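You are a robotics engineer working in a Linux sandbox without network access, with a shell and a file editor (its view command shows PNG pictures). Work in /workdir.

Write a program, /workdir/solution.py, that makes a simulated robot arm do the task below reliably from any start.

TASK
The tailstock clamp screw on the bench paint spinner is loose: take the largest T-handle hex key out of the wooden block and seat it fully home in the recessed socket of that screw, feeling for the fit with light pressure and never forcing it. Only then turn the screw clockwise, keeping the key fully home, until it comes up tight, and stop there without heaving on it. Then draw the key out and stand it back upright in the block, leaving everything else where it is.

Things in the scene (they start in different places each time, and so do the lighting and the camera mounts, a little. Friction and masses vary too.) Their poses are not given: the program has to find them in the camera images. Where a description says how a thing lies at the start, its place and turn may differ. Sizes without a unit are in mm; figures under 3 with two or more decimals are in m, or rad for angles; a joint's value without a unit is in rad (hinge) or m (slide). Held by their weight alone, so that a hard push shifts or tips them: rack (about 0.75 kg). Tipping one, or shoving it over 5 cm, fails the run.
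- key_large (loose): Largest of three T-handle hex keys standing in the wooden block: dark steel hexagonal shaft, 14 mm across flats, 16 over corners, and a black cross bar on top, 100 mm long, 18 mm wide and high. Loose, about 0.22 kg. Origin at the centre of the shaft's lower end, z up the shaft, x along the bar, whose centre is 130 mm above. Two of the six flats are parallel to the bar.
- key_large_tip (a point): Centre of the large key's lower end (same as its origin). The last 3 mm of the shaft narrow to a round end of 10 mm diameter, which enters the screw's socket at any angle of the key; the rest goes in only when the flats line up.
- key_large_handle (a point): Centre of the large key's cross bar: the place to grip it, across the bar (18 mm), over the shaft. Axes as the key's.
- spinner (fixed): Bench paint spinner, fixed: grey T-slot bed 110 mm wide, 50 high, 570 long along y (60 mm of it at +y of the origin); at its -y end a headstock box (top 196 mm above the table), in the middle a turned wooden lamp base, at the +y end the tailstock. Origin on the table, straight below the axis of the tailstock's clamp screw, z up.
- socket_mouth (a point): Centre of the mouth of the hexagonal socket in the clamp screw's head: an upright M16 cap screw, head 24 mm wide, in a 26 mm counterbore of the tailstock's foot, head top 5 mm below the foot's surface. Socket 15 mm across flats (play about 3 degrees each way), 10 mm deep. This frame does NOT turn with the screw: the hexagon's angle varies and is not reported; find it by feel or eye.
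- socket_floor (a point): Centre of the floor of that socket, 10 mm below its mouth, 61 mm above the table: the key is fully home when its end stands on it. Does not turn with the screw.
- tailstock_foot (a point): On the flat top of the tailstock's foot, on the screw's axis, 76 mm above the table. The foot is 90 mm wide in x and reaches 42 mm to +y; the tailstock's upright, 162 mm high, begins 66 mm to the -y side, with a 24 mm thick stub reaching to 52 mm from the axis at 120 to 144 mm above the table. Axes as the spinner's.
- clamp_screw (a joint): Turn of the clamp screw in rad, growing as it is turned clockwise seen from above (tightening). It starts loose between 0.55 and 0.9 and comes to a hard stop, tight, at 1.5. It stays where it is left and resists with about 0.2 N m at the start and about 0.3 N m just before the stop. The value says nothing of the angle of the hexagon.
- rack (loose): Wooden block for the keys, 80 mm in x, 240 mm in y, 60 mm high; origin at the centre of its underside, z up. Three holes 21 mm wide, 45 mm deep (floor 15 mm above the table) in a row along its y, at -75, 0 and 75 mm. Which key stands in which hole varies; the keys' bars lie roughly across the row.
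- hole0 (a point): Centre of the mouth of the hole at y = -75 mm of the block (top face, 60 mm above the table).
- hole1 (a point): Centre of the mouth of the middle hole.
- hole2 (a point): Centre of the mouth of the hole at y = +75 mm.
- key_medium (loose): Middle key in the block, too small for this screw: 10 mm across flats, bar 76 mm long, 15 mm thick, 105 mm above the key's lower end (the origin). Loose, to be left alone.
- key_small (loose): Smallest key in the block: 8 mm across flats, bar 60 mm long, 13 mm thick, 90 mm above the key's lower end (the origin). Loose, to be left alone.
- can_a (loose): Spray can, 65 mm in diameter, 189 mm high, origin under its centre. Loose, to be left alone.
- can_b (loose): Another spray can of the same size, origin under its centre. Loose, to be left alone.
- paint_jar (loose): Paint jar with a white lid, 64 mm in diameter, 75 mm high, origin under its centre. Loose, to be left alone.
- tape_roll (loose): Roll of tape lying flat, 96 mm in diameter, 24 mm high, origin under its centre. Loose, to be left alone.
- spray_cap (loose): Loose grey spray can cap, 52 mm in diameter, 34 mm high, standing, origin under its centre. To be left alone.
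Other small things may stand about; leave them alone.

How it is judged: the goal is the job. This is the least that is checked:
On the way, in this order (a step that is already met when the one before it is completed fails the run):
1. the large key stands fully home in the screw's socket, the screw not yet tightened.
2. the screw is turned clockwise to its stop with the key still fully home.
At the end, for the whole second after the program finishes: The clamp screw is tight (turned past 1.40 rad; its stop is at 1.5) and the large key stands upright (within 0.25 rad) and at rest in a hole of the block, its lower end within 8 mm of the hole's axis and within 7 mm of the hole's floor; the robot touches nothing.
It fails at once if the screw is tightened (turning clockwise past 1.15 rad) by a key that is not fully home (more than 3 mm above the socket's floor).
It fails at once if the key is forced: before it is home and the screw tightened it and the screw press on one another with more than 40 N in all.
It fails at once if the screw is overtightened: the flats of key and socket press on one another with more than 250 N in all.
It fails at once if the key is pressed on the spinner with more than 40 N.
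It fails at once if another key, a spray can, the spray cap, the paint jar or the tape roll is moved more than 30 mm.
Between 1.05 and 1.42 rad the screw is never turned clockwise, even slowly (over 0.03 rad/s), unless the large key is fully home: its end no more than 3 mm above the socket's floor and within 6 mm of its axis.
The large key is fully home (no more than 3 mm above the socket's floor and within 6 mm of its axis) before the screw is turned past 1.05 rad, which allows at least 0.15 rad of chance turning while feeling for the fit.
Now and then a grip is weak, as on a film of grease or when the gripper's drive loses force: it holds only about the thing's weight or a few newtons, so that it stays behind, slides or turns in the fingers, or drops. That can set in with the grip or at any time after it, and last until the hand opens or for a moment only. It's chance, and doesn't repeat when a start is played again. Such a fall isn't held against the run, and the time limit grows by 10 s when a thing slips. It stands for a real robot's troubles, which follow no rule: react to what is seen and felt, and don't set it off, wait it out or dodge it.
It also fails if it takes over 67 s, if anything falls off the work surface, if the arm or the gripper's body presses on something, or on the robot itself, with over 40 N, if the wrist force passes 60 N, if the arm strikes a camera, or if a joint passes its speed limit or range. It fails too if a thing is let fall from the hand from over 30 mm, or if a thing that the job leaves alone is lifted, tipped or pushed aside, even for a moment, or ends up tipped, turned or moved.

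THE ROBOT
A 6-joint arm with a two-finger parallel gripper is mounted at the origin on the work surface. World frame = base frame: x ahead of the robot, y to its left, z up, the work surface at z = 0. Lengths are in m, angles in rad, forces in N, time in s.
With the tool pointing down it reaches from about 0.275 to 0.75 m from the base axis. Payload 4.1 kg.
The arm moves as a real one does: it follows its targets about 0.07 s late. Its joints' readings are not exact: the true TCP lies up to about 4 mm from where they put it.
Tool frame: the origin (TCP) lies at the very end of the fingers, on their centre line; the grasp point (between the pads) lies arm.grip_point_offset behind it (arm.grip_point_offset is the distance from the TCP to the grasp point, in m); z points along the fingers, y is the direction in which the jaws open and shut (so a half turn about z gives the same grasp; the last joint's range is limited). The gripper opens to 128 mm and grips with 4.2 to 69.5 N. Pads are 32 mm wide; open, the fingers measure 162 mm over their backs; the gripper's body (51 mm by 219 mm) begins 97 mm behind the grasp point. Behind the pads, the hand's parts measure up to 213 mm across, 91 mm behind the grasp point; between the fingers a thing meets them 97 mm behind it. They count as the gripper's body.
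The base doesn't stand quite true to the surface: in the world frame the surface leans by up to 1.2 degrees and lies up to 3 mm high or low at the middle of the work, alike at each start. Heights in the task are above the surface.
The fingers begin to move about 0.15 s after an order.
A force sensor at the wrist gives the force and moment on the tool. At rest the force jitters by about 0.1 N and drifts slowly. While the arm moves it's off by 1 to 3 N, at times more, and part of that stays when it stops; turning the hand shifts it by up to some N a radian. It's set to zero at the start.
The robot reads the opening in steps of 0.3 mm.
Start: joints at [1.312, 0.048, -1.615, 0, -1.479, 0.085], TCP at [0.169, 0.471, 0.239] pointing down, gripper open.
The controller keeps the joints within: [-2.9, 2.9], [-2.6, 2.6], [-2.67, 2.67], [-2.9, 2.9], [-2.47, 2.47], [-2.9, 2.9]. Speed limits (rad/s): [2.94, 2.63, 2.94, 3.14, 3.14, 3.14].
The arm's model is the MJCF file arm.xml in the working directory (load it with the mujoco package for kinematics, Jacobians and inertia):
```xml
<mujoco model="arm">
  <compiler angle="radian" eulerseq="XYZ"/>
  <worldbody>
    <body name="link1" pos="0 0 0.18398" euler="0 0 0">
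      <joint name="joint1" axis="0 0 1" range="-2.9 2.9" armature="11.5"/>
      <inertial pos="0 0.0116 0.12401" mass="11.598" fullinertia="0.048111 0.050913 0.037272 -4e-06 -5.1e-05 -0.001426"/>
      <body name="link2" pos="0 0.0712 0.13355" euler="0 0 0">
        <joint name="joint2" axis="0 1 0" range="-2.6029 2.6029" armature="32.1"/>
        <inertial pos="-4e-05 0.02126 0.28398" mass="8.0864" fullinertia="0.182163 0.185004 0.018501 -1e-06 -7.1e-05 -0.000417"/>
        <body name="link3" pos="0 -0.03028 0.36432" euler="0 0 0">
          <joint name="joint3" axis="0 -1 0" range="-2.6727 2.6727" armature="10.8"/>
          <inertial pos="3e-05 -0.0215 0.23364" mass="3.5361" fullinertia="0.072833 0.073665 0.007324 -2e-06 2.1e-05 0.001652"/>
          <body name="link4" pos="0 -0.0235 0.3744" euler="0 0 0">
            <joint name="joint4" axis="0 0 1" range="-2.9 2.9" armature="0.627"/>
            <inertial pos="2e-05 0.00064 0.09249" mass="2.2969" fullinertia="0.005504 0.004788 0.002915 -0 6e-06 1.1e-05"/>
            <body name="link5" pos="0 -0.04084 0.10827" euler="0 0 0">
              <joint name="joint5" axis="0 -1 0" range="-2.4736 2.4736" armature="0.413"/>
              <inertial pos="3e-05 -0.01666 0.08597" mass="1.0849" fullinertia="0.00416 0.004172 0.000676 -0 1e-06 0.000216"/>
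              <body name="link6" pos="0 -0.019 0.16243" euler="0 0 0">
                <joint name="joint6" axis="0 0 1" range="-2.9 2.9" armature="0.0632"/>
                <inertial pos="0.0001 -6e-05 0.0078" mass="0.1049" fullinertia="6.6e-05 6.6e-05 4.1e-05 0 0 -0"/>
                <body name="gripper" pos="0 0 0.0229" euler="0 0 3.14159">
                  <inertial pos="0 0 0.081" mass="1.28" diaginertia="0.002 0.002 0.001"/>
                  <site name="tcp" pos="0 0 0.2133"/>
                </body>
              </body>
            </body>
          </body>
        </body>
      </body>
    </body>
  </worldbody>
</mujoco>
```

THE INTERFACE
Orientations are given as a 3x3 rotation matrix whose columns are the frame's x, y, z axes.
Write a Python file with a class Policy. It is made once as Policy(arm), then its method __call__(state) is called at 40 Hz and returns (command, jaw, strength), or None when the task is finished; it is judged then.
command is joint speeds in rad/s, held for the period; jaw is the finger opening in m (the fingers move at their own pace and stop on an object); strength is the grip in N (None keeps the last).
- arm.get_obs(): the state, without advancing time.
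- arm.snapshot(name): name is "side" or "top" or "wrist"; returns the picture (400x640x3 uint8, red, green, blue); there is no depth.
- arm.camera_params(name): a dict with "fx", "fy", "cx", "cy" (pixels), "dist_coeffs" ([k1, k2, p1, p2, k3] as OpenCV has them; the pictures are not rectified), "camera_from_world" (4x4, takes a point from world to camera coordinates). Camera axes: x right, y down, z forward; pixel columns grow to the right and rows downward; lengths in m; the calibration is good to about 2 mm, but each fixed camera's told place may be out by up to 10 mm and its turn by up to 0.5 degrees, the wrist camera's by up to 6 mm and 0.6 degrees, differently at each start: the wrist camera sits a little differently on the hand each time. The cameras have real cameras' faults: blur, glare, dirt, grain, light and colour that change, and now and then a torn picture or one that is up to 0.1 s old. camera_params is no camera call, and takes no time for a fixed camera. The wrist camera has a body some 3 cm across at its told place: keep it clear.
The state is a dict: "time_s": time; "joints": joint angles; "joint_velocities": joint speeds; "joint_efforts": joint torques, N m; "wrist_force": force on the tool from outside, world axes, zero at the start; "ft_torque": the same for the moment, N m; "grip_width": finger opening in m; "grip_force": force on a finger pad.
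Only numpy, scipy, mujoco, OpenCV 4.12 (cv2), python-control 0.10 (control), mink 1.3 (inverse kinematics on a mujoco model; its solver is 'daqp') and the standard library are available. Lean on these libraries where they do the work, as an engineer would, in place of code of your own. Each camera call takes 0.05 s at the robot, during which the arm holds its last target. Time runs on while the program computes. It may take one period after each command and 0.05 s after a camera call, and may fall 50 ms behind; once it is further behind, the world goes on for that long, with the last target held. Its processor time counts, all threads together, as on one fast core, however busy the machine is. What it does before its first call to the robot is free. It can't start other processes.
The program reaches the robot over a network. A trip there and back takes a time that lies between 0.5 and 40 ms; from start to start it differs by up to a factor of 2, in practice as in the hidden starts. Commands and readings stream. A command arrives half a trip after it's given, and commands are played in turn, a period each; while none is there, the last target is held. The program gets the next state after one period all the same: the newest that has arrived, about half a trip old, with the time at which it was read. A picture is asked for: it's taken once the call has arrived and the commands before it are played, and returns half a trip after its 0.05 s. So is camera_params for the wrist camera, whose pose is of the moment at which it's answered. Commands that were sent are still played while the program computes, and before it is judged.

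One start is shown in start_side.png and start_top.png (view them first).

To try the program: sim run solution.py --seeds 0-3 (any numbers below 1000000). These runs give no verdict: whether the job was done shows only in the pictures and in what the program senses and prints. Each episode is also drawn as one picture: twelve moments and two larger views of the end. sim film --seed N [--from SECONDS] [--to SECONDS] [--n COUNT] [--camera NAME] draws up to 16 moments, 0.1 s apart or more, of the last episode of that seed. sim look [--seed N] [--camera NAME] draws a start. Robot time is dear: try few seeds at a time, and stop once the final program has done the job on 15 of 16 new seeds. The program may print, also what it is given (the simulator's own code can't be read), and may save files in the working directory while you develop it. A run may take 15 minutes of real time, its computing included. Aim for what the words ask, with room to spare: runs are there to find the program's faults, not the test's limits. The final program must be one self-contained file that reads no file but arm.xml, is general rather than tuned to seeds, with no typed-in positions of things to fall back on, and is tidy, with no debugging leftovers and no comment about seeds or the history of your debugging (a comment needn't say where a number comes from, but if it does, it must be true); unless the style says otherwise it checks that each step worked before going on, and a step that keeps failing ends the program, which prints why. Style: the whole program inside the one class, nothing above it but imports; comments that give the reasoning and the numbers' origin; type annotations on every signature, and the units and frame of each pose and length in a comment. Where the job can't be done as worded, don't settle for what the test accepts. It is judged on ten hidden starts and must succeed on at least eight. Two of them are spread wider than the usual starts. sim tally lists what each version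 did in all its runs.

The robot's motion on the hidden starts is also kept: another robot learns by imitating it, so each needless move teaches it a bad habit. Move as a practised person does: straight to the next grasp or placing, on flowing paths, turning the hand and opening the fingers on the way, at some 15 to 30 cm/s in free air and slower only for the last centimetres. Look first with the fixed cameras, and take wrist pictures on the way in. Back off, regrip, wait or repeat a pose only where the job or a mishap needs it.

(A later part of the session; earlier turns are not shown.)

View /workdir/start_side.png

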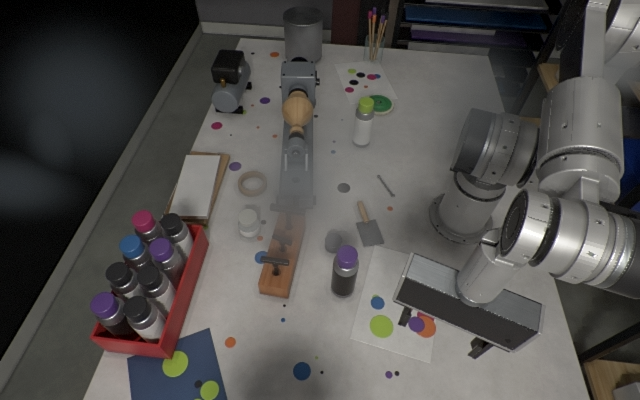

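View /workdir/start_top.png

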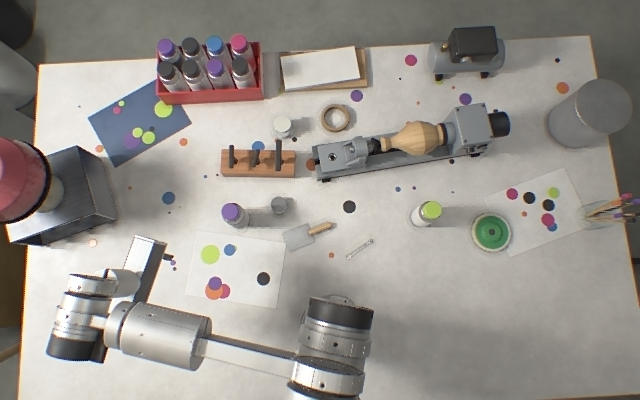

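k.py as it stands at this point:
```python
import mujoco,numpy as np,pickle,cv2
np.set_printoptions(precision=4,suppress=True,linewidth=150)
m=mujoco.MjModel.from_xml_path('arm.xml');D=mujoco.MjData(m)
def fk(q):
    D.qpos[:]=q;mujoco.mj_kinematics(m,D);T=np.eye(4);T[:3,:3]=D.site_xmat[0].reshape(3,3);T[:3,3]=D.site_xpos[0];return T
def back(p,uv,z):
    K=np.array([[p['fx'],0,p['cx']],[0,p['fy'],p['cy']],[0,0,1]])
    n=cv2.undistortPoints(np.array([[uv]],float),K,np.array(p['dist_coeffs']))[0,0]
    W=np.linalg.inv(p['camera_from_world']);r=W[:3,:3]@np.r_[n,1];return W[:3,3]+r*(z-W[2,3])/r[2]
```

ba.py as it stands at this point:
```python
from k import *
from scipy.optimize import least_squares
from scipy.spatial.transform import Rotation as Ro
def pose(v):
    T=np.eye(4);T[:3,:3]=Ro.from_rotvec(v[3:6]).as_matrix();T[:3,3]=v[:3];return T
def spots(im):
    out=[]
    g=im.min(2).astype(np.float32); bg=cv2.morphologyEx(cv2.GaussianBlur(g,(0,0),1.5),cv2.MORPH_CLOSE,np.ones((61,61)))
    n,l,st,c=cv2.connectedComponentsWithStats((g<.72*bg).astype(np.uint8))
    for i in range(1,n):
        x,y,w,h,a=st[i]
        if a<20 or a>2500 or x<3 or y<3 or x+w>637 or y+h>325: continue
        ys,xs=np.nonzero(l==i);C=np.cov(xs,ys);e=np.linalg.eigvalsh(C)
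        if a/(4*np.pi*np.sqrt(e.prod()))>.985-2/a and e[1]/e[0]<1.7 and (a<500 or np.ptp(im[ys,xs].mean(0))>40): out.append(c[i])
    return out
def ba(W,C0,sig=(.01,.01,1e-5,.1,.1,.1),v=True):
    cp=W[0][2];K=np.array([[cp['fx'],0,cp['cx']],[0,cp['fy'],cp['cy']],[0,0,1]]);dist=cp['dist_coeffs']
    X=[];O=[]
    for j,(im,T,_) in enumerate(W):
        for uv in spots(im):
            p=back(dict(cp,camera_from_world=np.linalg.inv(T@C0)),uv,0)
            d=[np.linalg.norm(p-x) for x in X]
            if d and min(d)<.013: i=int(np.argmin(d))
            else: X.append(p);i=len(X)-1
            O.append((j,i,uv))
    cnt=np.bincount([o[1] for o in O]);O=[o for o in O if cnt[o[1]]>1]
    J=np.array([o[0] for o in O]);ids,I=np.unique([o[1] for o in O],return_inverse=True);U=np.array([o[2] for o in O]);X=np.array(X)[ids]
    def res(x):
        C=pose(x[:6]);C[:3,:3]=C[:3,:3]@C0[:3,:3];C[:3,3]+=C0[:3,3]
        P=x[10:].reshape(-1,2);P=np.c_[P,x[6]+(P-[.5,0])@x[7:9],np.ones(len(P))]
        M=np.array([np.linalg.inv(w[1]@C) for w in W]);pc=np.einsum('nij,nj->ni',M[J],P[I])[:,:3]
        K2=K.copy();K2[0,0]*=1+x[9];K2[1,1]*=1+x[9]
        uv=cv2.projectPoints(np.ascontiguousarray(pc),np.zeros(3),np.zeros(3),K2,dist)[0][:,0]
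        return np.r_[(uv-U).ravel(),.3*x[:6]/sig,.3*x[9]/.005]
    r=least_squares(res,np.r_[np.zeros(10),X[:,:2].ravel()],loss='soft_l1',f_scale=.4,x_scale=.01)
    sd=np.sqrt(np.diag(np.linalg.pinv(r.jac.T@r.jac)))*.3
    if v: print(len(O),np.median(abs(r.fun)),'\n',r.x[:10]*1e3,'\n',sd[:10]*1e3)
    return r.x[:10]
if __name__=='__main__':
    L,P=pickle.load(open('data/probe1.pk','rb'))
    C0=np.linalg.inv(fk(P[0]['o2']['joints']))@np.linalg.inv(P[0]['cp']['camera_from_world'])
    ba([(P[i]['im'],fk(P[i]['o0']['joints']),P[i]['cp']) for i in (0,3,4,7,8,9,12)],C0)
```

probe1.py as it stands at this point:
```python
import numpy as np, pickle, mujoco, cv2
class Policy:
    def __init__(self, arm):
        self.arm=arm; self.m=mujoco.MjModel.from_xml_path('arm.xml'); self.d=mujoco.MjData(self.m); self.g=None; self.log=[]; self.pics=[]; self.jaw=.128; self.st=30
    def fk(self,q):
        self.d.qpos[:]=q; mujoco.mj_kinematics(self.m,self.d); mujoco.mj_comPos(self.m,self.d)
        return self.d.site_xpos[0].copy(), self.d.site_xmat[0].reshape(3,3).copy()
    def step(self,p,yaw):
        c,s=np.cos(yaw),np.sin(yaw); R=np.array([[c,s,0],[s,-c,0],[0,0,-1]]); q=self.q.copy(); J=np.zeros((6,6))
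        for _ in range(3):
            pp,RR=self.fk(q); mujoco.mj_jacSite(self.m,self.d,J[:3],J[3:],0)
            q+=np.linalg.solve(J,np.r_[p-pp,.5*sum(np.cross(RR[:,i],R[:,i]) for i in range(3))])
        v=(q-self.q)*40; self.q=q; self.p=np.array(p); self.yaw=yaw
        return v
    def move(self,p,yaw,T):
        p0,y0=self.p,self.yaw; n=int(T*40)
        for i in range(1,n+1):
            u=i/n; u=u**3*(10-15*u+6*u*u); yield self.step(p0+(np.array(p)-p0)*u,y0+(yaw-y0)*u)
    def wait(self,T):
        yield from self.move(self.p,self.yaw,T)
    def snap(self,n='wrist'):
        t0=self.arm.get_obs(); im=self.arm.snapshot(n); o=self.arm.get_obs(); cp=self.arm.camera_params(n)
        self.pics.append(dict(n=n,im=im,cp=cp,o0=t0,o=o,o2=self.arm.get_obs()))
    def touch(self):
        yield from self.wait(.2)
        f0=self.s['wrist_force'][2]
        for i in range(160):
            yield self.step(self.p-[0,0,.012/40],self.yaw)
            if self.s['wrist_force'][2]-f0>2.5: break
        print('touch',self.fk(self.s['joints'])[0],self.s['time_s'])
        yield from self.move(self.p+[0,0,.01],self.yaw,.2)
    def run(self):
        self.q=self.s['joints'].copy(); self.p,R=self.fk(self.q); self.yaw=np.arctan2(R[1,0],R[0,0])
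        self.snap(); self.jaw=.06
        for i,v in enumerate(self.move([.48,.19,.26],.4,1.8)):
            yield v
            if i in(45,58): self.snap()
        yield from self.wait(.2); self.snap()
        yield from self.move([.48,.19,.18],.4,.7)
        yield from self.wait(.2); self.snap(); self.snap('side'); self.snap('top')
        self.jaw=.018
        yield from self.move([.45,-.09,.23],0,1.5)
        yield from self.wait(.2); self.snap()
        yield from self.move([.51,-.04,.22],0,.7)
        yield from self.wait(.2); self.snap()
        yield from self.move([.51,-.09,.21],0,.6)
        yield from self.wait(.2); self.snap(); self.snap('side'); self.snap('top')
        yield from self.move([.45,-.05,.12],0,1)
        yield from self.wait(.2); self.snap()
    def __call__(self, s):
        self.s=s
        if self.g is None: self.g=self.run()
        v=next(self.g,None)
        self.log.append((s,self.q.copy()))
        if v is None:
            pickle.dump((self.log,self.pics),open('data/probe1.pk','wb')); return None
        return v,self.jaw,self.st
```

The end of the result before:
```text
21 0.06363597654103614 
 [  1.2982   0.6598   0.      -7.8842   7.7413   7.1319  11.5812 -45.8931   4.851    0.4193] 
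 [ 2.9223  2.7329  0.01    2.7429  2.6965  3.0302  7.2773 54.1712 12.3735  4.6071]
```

```bash
cd /workdir; sed -i 's/>.985-2\/a/>.93/; s/min(d)<.013/min(d)<.02/' ba.py; python ba.py; python -c "
from ba import *
L,P=pickle.load(open('data/probe1.pk','rb'))
for i in (0,3,4,7,8,9,12): print(i,[ (back(P[i]['cp'],uv,0)[:2]*1e3).round().astype(int).tolist() for uv in spots(P[i]['im'])])
"; for s in 1 2 3 4 5 6 7 8 9 10; do sim look --seed $s --camera wrist; done; python -c "
import cv2,numpy as np
I=[cv2.imread(f'pics/look_{i}.png')[180:] for i in range(13,23)]
cv2.imwrite('m.png',np.vstack([np.hstack(I[i:i+2]) for i in range(0,10,2)]))"
```

View /workdir/m.png

```text
24 0.07530146899819101 
 [-0.0299  0.0961  0.     -6.5727  7.9985  5.9735  5.5044  0.2467 16.1362  0.636 ] 
 [2.6875 2.0821 0.01   1.2282 2.6951 2.7937 2.0588 3.6116 2.9073 4.4816]
0 [[245, 633], [448, 513], [397, 510], [414, 476], [230, 497], [514, 388], [209, 491], [249, 375], [136, 353]]
3 [[597, 214], [616, 149], [503, 398], [616, 88], [506, 357], [496, -158], [234, 386], [192, 506]]
4 [[599, 214], [617, 148], [503, 399], [618, 88], [507, 358]]
7 [[616, 95], [616, 157], [597, 224], [425, -244], [426, -297]]
8 [[650, -300], [617, 93], [616, 155], [597, 222], [495, -42]]
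9 [[650, -298], [616, 95], [615, 157], [596, 225], [483, -90]]
12 [[547, 165]]
picture: /workdir/pics/look_13.png
picture: /workdir/pics/look_14.png
picture: /workdir/pics/look_15.png
picture: /workdir/pics/look_16.png
picture: /workdir/pics/look_17.png
picture: /workdir/pics/look_18.png
picture: /workdir/pics/look_19.png
picture: /workdir/pics/look_20.png
picture: /workdir/pics/look_21.png
picture: /workdir/pics/look_22.png
```

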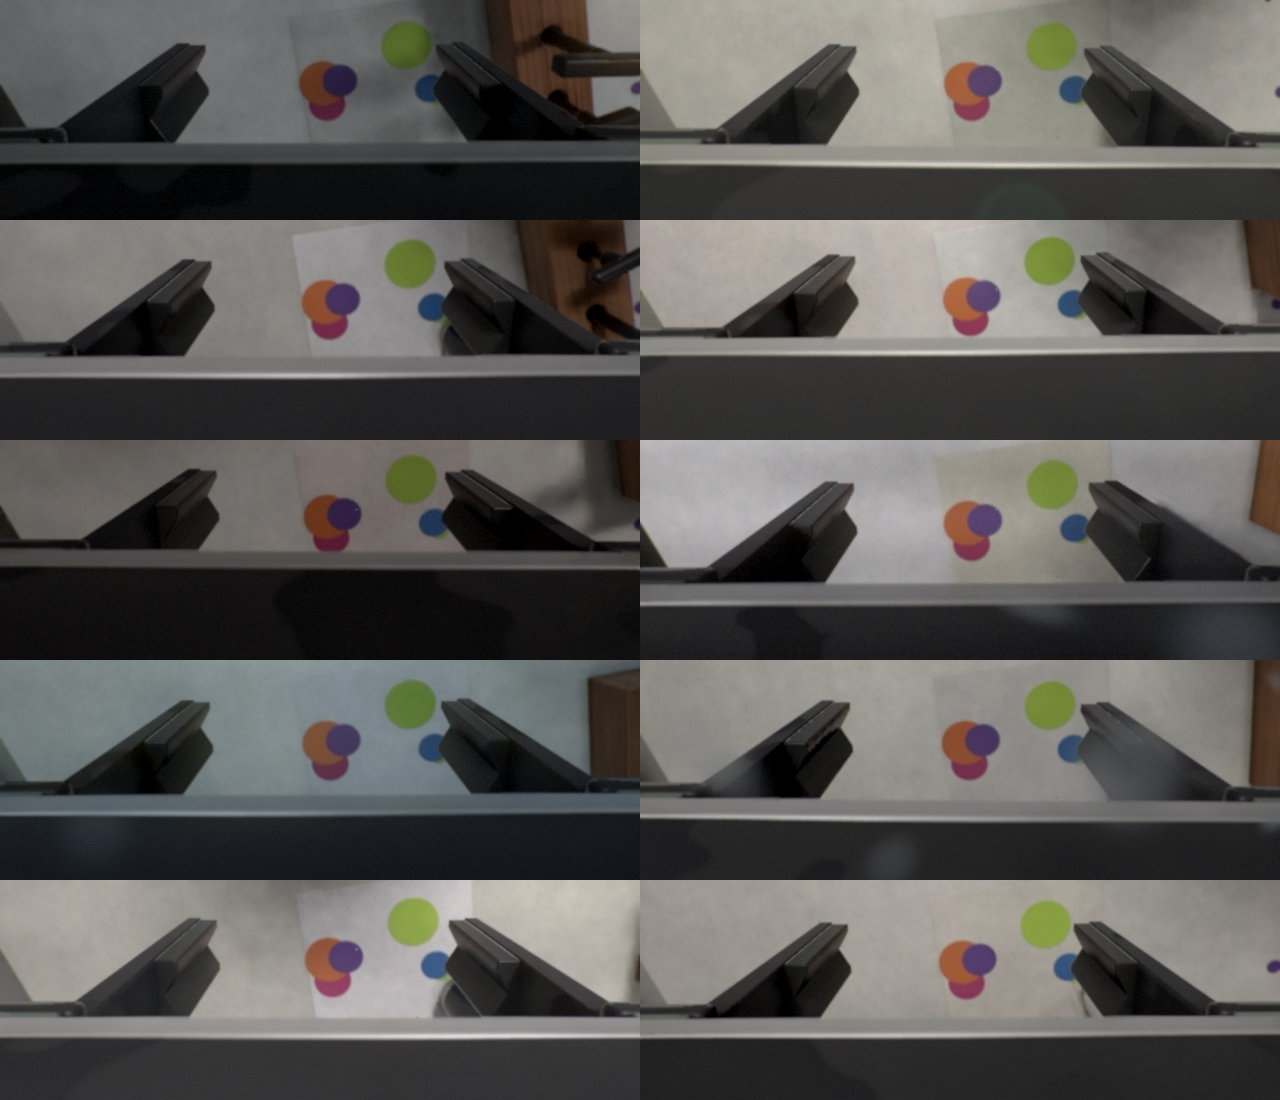

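```bash
cd /workdir; python - <<'E'
s=open('probe1.py').read()
a=s.index("        self.snap(); self.jaw=.06"); b=s.index("    def __call__")
s=s[:a]+'''        self.snap();self.snap('top');self.snap('side')
        for p,y,w,T in [([.4,.45,.26],2.6,.128,1.5),([.4,.45,.26],1.6,.09,.8),([.4,.45,.26],.6,.05,.8),([.4,.45,.26],-.5,.02,.9),([.45,.45,.34],.3,.05,.9),([.52,.2,.3],.2,.1,1.2),([.45,-.05,.33],0,.128,1.2),([.36,-.08,.3],2.,.07,1.5),([.33,.2,.3],2.,.045,1.2)]:
            self.jaw=w
            yield from self.move(p,y,T)
            yield from self.wait(.3); self.snap()
'''+s[b:]
s=s.replace("'data/probe1.pk'","'data/cal_%d.pk'%int(self.pics[1]['cp']['camera_from_world'][2][3]*1e5)")
open('probe2.py','w').write(s)
E
sim run probe2.py --seeds 2,4; ls data; cat > ba2.py <<'E'
from ba import *
import glob
for f in sorted(glob.glob('data/cal_*')):
    L,P=pickle.load(open(f,'rb'));P=[p for p in P if p['n']=='wrist']
    C0=np.linalg.inv(fk(P[0]['o2']['joints']))@np.linalg.inv(P[0]['cp']['camera_from_world'])
    ba([(p['im'],fk(p['o0']['joints']),p['cp']) for p in P],C0)
    I=[p['im'].copy() for p in P]
    for im in I:
        for uv in spots(im): cv2.drawMarker(im,tuple(int(x) for x in uv),(255,0,0))
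I+=[I[0]*0]*2
cv2.imwrite('m.png',np.vstack([np.hstack(I[i:i+3]) for i in range(0,12,3)])[...,::-1])
E
python ba2.py
```

View /workdir/m.png

```text
seed 2: ran (14.68 s)
  peaks (forces smoothed over 0.04 s; joint_speed as a share of its limit): {'wrist_N': 1.62, 'joint_speed': 0.82}
seed 4: ran (14.67 s)
  peaks (forces smoothed over 0.04 s; joint_speed as a share of its limit): {'wrist_N': 1.62, 'joint_speed': 0.82}
seed 2 drawn, picture: /workdir/pics/film_5_2.png
seed 4 drawn, picture: /workdir/pics/film_5_4.png
2 run
cal_154833.pk
cal_156041.pk
probe1.pk
start_2570426707.pkl
start_2819455736.pkl
55 0.1532859610346975 
 [-1.9808 -0.5316 -0.     -2.9002  1.5853  5.3903 -2.1002 -8.1832 12.1273  6.7959] 
 [0.9912 0.5443 0.01   1.0613 1.7644 0.5977 2.3659 2.0685 1.6066 4.643 ]
67 0.15742347354336061 
 [ 3.3617 -0.5884  0.      4.3043 -1.3434 -5.2836  4.782  -7.1834 12.3949 -0.4239] 
 [0.8404 0.4785 0.01   0.919  1.4335 0.5436 1.7379 1.659  1.1909 3.4985]
```

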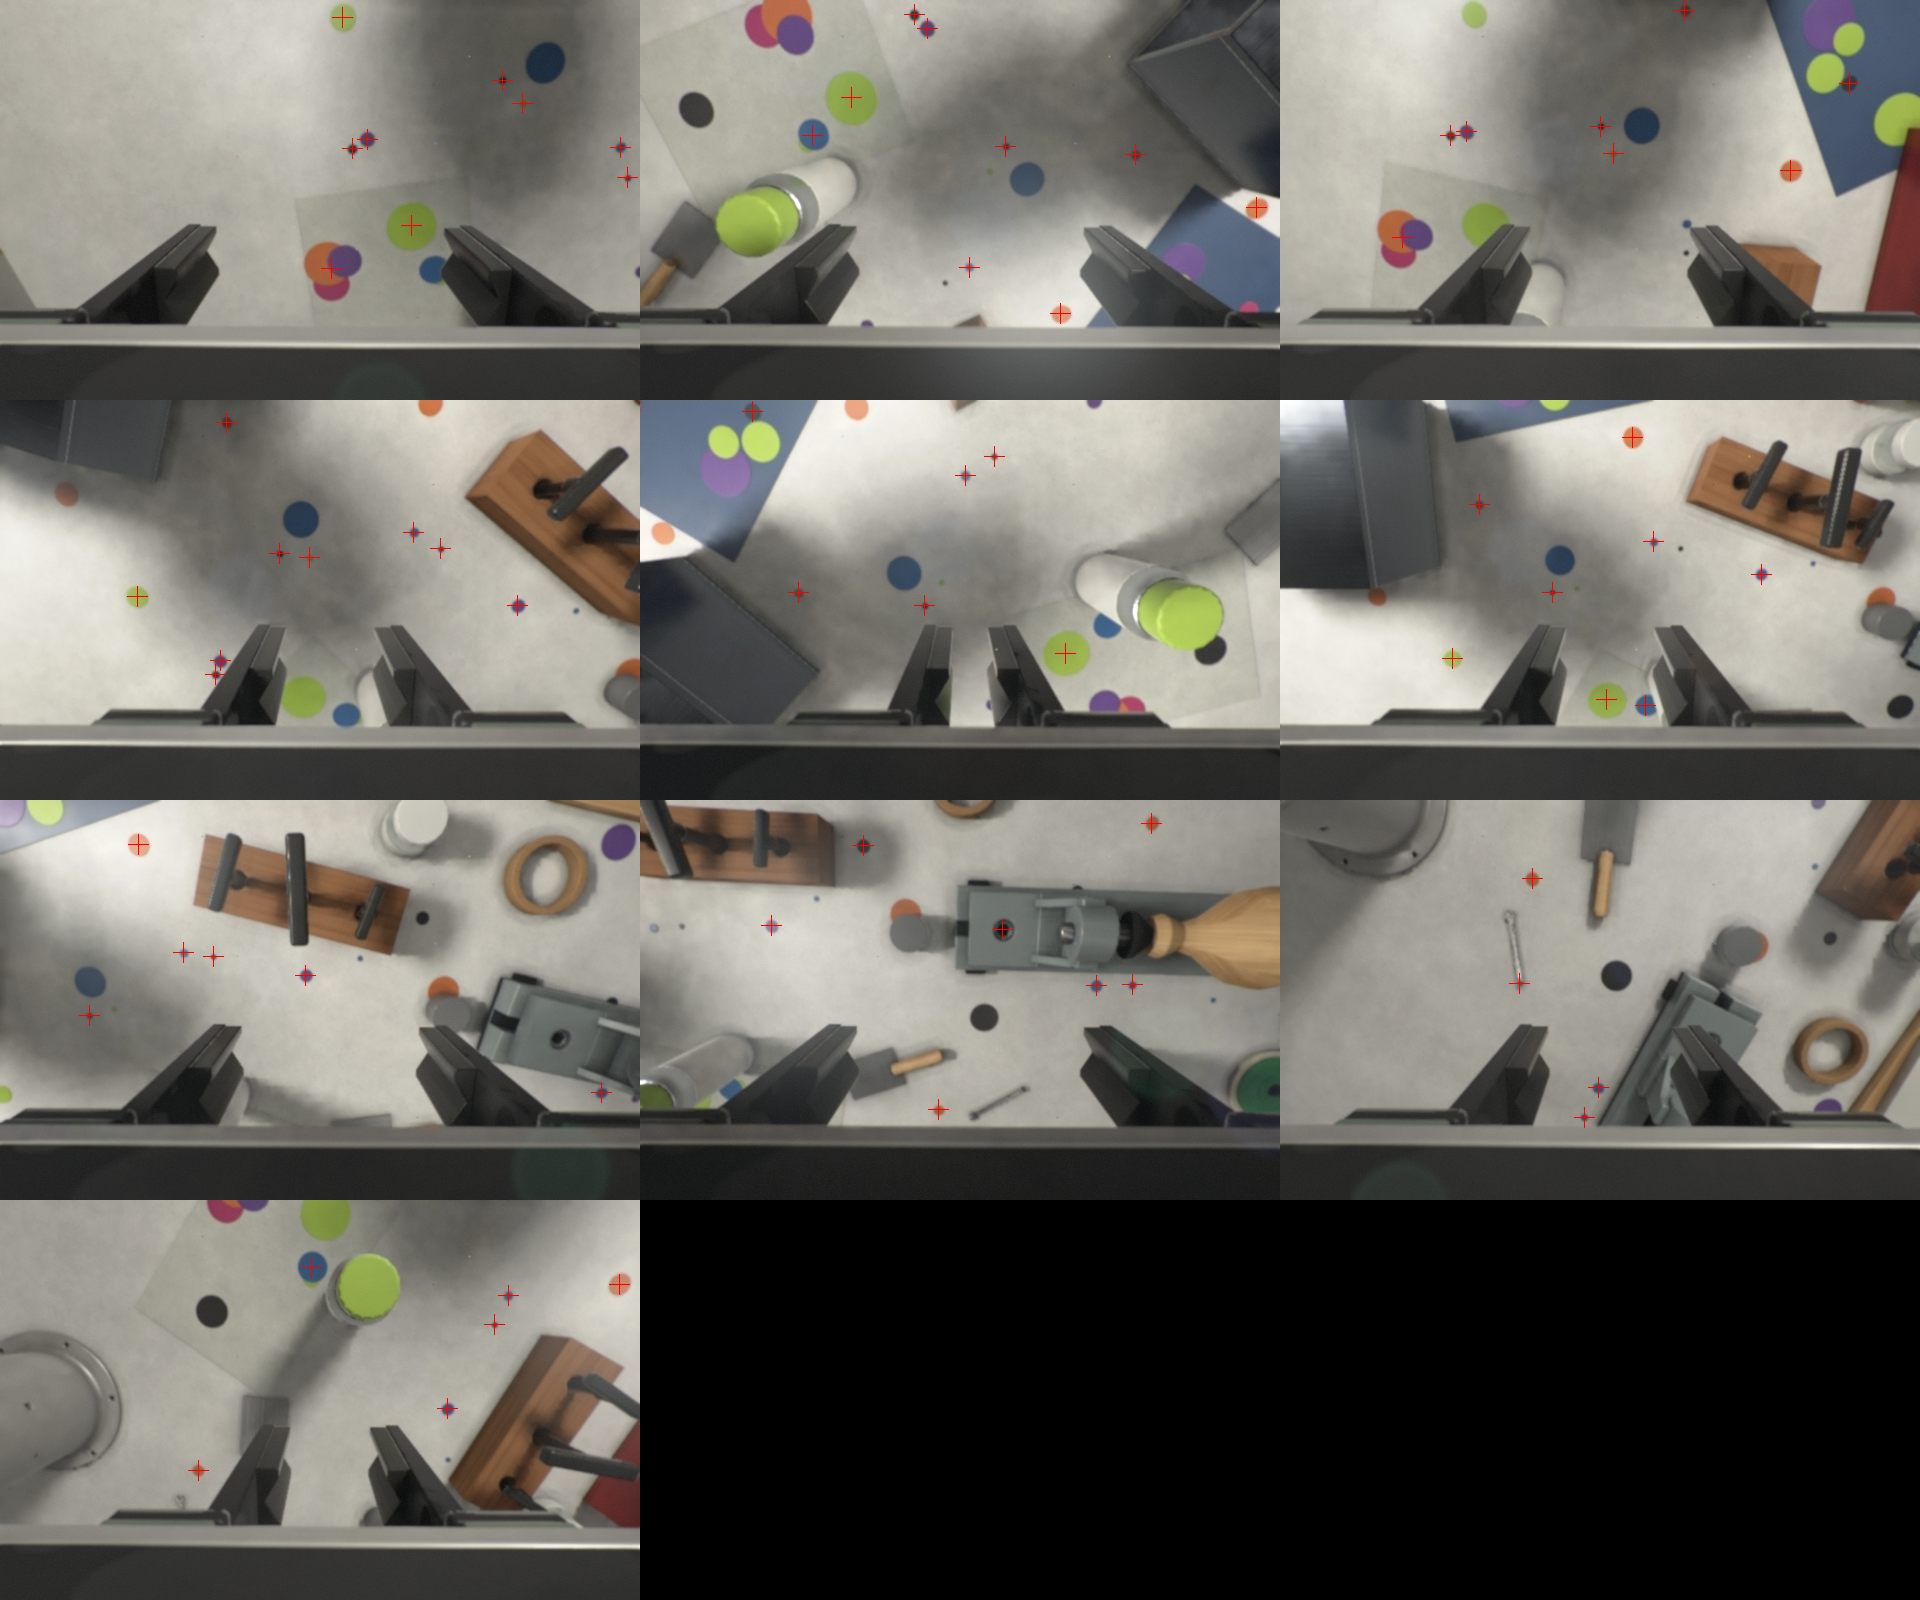

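```bash
cd /workdir; cat > ba3.py <<'E'
from ba import *
import glob
runs=[]
for f in sorted(glob.glob('data/cal_*'))+['data/probe1.pk']:
    L,P=pickle.load(open(f,'rb'))
    if 'probe1' in f: P=[P[i] for i in (0,3,4,7,8,9,12)]
    P=[p for p in P if p['n']=='wrist']
    runs.append([(p['im'],fk(p['o0']['joints']),p['o0']['grip_width']) for p in P])
cp=P[0]['cp'];C0=np.linalg.inv(fk(P[0]['o2']['joints']))@np.linalg.inv(cp['camera_from_world'])
for i in (13,15,17,18,19,20,21,22): runs.append([(cv2.imread(f'pics/look_{i}.png')[...,::-1].copy(),runs[0][0][1],.128366)])
def cam(x):
    C=pose(x[:6]);C[:3,:3]=C[:3,:3]@C0[:3,:3];C[:3,3]+=C0[:3,3];return C
def proj(M,P,df=0):
    p=P@M[:3,:3].T+M[:3,3];n=p[:,:2]/p[:,2:];r=(n*n).sum(1,keepdims=True);k=cp['dist_coeffs']
    return n*(1+k[0]*r+k[1]*r*r)*[cp['fx'],cp['fy']]*(1+df)+[cp['cx'],cp['cy']]
g0=np.array([16,0,17,0,15.5,17,17,-16,0,0,27,-116.,0]); gs=np.array([3,1,3,3,3,5,5,3,1,1,10,20,.5])
def segs(g):
    return [((g[0],1.5,g[1]),(g[0],7,g[1]),4),((g[2],10,g[3]),(g[2],14,g[3]),3),((g[2],g[4],-4),(g[5],g[6],-70),16),((g[7],g[9],-24),(g[7],g[8],-3),8),((g[10],25,g[11]),(g[10],38,g[11]),8)]
def model(g,w):
    A=[];B=[]
    for s in(1,-1):
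        for a,b,n in segs(g):
            p=(np.linspace(a,b,n)/1e3+[0,w/2,0])*[1,s,1];A.append(p);B.append(p+s*(p[-1]-p[0])*.01)
    return np.vstack(A),np.vstack(B)
def uvn(M,g,w):
    A,B=model(g,w);a=proj(M,A);t=proj(M,B)-a;t/=np.linalg.norm(t,axis=1,keepdims=True);return a,np.c_[t[:,1],-t[:,0]]
def samp(G,p): return cv2.remap(G,p[...,0].astype('f4'),p[...,1].astype('f4'),cv2.INTER_LINEAR,borderMode=cv2.BORDER_REPLICATE)
def edges(G,a,n,r):
    s=np.arange(-r-1,r+1.1,.5);v=samp(G,a[:,None]+s[None,:,None]*n[:,None]);d=v[:,2:]-v[:,:-2];i=d[:,1:-1].argmax(1)+1;k=np.arange(len(a))
    l,c,rr=d[k,i-1],d[k,i],d[k,i+1];o=s[i+1]+.5*np.clip(.5*(rr-l)/np.maximum(2*c-l-rr,1e-6),-1,1)
    return a+o[:,None]*n,(c>4)&(a[:,0]>2)&(a[:,0]<637)
G=[[cv2.GaussianBlur(im[...,1].astype('f4'),(0,0),.8) for im,_,_ in r] for r in runs]
cs=np.zeros((len(runs),6))
for k,r in enumerate(runs):
    best=-1e9
    for dx in np.arange(-6,7)*1e-3:
      for dy in np.arange(-6,7)*1e-3:
        for dz in (-.004,0,.004):
            a,n=uvn(np.linalg.inv(cam(np.r_[dx,dy,dz,0,0,0])),g0,r[0][2]);sc=(samp(G[k][0],(a+2*n)[None])-samp(G[k][0],(a-2*n)[None])).sum()
            if sc>best:best=sc;cs[k,:3]=dx,dy,dz
X=[];O=[]
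for k,r in enumerate(runs):
    for j,(im,T,_) in enumerate(r):
        for uv in spots(im):
            p=back(dict(cp,camera_from_world=np.linalg.inv(T@C0)),uv,0);d=[np.linalg.norm(p-x) for x in X]
            if d and min(d)<.011: i=int(np.argmin(d))
            else: X.append(p);i=len(X)-1
            O.append((k,j,i,*uv))
O=np.array(O);O=O[np.bincount(O[:,2].astype(int))[O[:,2].astype(int)]>2];ids,I=np.unique(O[:,2].astype(int),return_inverse=True);X=np.array(X)[ids,:2]
R=len(runs);ng=len(g0)
x=np.r_[g0,0,0,0,0,cs.ravel()*1e3,X.ravel()*1e3]
def un(x): return x[:ng],x[ng:ng+4]/1e3,x[ng+4:ng+4+6*R].reshape(R,6)/1e3,x[ng+4+6*R:].reshape(-1,2)/1e3
for reach in (9,5,2):
    g,pl,cs,X=un(x);E={}
    for k,r in enumerate(runs):
        for j,(im,T,w) in enumerate(r):
            a,n=uvn(np.linalg.inv(cam(cs[k])),g,w);E[k,j]=(*edges(G[k][j],a,n,reach),n,(O[:,0]==k)&(O[:,1]==j))
    def res(x,parts=False):
        g,pl,cs,X=un(x);X=np.c_[X,pl[0]+(X-[.5,0])@pl[1:3]];o=[];o2=[];A=model(g,0)[0];sg=np.repeat([1,-1],len(A)//2)[:,None]*[0,.5,0]
        for k,r in enumerate(runs):
            C=cam(cs[k]);M=np.linalg.inv(C)
            for j,(im,T,w) in enumerate(r):
                e,ok,n,m_=E[k,j];o.append((((proj(M,A+sg*w,pl[3])-e)*n).sum(1)+g[12])*ok*.7)
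                o2.append((proj(np.linalg.inv(T@C),X[I[m_]],pl[3])-O[m_,3:]).ravel()*(1 if k<3 else .2))
        if parts: return np.array(o),np.concatenate(o2)
        return np.concatenate(o+o2+[.3*(g-g0)/gs,.3*(cs/[.003,.003,.003,.006,.006,.006]).ravel(),[.3*pl[3]/.003]])
    r_=least_squares(res,x,loss='cauchy',f_scale=.5,max_nfev=30);x=r_.x
g,pl,cs,X=un(x);sd=np.sqrt(np.diag(np.linalg.pinv(r_.jac.T@r_.jac)))*.3
print(g,sd[:ng],pl*1e3,sd[ng:ng+4],cs*1e3,sep='\n');a,b=res(x,True);print(np.median(abs(a)),np.median(abs(b)),np.median(a,0).round(2))
V=[]
for k,j in((0,0),(1,3),(2,1),(2,6)):
    im=cv2.resize(runs[k][j][0],None,fx=2.5,fy=2.5);a,n=uvn(np.linalg.inv(cam(cs[k])),g,runs[k][j][2])
    for p in a: cv2.circle(im,tuple(((p+.5)*2.5).astype(int).tolist()),2,(255,0,0),-1)
    V.append(im[520:860])
cv2.imwrite('m.png',np.vstack(V)[...,::-1])
E
time python ba3.py
```

View /workdir/m.png

```text
[  13.2356   -0.1186   15.127    -2.3722   15.4017   15.2078   17.1034  -15.2382    0.2421    0.2092 -514.3568  785.4389    0.0916]
[ 0.4683  0.8983  0.3097  1.0019  0.1737  0.3435  0.1225  0.2939  0.2194  0.1952 51.0484 85.9994  0.3919]
[ 4.9719 -6.8376 13.209   2.5915]
[1.244  1.1865 0.8695 2.1737]
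[[ -3.116   -0.1226  -5.7537  -1.8663   3.1425   5.5171]
 [  3.1193  -0.7149  -1.8977   4.4214  -0.2417  -5.315 ]
 [  1.6214  -2.8742   1.2289  -8.206    2.1285   3.5716]
 [  0.7927   3.6687   0.0113  -1.8796   2.2515   1.5509]
 [ -2.2046  -1.0656   1.402   -4.7114   3.9673   0.1701]
 [ -4.0358  -2.4864  -1.5752  -1.916  -10.2196  -5.6224]
 [ -1.974   -2.9427   3.1618  -4.9089   6.3434   0.7139]
 [ -1.006    1.6186   1.0434   0.4993   0.0887   4.4585]
 [ -0.158    2.3202  -0.1934   5.4645   2.637   -5.3666]
 [ -0.5136  -2.316    1.0528   2.5128  -6.1151  -0.7653]
 [  1.929    3.0545  -3.8905  -4.0878   0.5149   1.177 ]]
0.08308735422586098 0.12752637914257292 [ 0.05 -0.   -0.01 -0.03 -0.06 -0.08 -0.07 -0.   -0.01 -0.03 -0.01  0.    0.   -0.01  0.    0.04  0.01 -0.01  0.03  0.02  0.01  0.08  0.07  0.02
  0.06  0.05  0.05  0.03  0.04  0.02  0.09  0.    0.    0.    0.    0.    0.    0.    0.   -0.03 -0.07 -0.07 -0.08  0.05  0.06  0.04  0.02  0.03
 -0.02 -0.01  0.02 -0.05 -0.01 -0.02 -0.04 -0.03 -0.03 -0.04 -0.02 -0.   -0.   -0.   -0.01 -0.08 -0.09 -0.08 -0.12 -0.12 -0.13 -0.07  0.    0.
  0.    0.    0.    0.    0.    0.  ]

real	0m21.170s
user	0m46.024s
sys	0m0.083s
```

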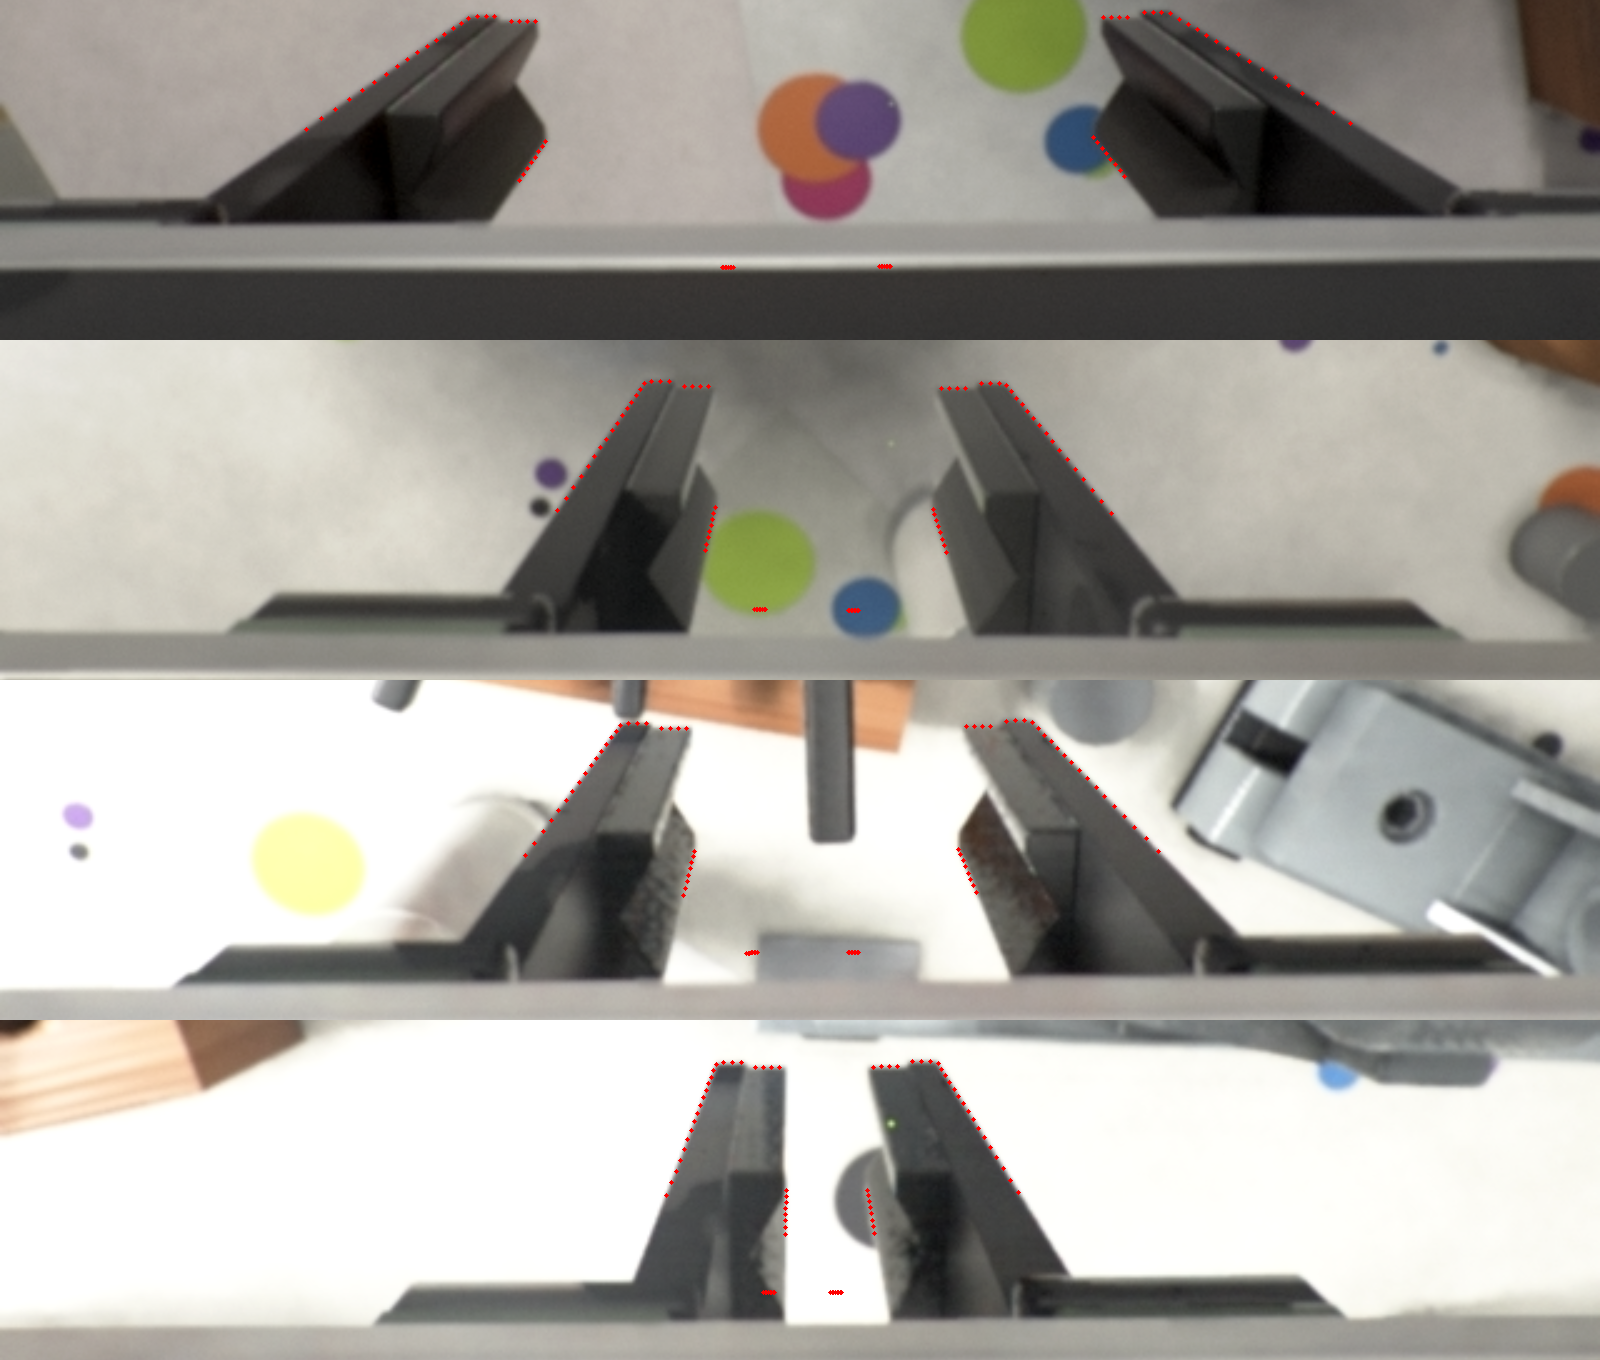

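```bash
cd /workdir; python - <<'E'
s=open('ba3.py').read()
s=s.replace("g0=np.array([16,0,17,0,15.5,17,17,-16,0,0,27,-116.,0]); gs=np.array([3,1,3,3,3,5,5,3,1,1,10,20,.5])","g0=np.array([13.5,0,14.5,0,15.4,15,17.6,-15.5,0,0,18.2,-102.,0]); gs=np.array([3,.5,3,.5,3,5,5,3,1,1,3,3,.5])")
s=s.replace("-70),16","-88),20").replace("-24)","-33)").replace("(g[10],25,g[11]),(g[10],38","(g[10],21,g[11]),(g[10],37").replace("(9,5,2)","(9,5,2,2)")
open('ba3.py','w').write(s)
E
python ba3.py; python -c "
from k import *
import glob
V=[]
for f in ['data/start_2570426707.pkl']:
    d=pickle.load(open(f,'rb'));p=d['top'][1]
    o=back(p,(190+646/4,110+211/4),.076);print(o)
    for n,u,v,z in [('lamp0',850,198,.132),('widetop',1005,131,.132),('widebot',1005,274,.132),('lamp1',1100,200,.132),('cone',825,198,.14),('hs',1174,110,.196),('hs',1302,112,.196),('hs',1182,266,.196),('hs',1309,268,.196),('motor',1385,210,.15),('motor',1340,160,.132),('slot',580,219,.05),('bed',572,153,.05),('foot',593,155,.076),('foot',593,265,.076)]: print(n,(back(p,(190+u/4,110+v/4),z)-o)*1e3)
"
```

View /workdir/m.png

```text
[  13.5171    0.1219   15.0053   -0.7357   15.5367   14.8832   17.7415  -15.5708    0.1233    0.0595   20.1296 -102.3225   -0.1652]
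[0.4187 0.4962 0.2982 0.9057 0.1667 0.3423 0.1026 0.2886 0.2168 0.1822 0.539  0.9648 0.3879]
[ 4.3513 -6.4095 12.9315  0.5567]
[1.0642 1.151  0.8444 1.7896]
[[-3.482  -0.0877 -3.8891 -1.9398  3.3551  5.9676]
 [ 2.707  -0.6796 -0.1573  4.4153  0.2267 -4.9717]
 [ 1.0577 -2.8249  2.582  -8.1868  3.7837  4.0085]
 [ 0.6972  3.7226  2.6666 -2.1048  0.3547  2.0845]
 [-2.4544 -0.9318  3.1347 -4.2154  3.6533  0.3797]
 [-6.0907 -1.9206 -1.4316  0.5639  0.4649 -4.8841]
 [-2.0083 -3.1536  6.5071 -6.7285  3.6702  1.2595]
 [-2.5127  2.1293  1.604   2.5342  7.5662  5.3622]
 [-0.21    2.2858  3.0665  4.6275  0.3096 -4.9398]
 [-0.6202 -2.5202  4.0999  1.2609 -8.0991 -0.8546]
 [ 1.745   3.0553 -1.185  -5.3536 -0.8217  2.3798]]
0.09907798995518333 0.13879887665842716 [ 0.07  0.06  0.05  0.   -0.03 -0.06 -0.07 -0.06  0.   -0.04 -0.02  0.   -0.01  0.    0.    0.    0.   -0.01  0.05  0.02  0.    0.    0.03  0.06
  0.04  0.03  0.08  0.02  0.05  0.01  0.08  0.06  0.07  0.08  0.   -0.03  0.    0.    0.    0.    0.    0.    0.   -0.07 -0.08 -0.08 -0.09  0.01
  0.05  0.    0.03  0.02  0.    0.01 -0.03 -0.    0.   -0.01 -0.06 -0.03 -0.06 -0.04 -0.05 -0.03 -0.   -0.02  0.02 -0.08 -0.03 -0.03 -0.07 -0.08
 -0.13 -0.09 -0.07 -0.11 -0.11 -0.07 -0.07  0.06  0.08  0.13  0.11  0.    0.    0.  ]
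[ 0.5136 -0.0931  0.076 ]
lamp0 [  -7.1637 -153.7468   56.    ]
widetop [  42.643  -276.4896   56.    ]
widebot [ -70.042  -268.0318   56.    ]
lamp1 [ -14.2291 -344.9745   56.    ]
cone [  -8.4977 -133.3121   64.    ]
hs [  37.8287 -386.0608  120.    ]
hs [  33.5186 -479.9849  120.    ]
hs [ -79.9986 -381.015   120.    ]
hs [ -84.0558 -472.709   120.    ]
motor [ -32.264  -553.0513   74.    ]
motor [  12.0662 -531.2409   56.    ]
slot [  0.87   52.245 -26.   ]
bed [ 56.4581  57.0184 -26.    ]
foot [47.4439 40.804   0.    ]
foot [-42.8653  43.8125   0.    ]
```

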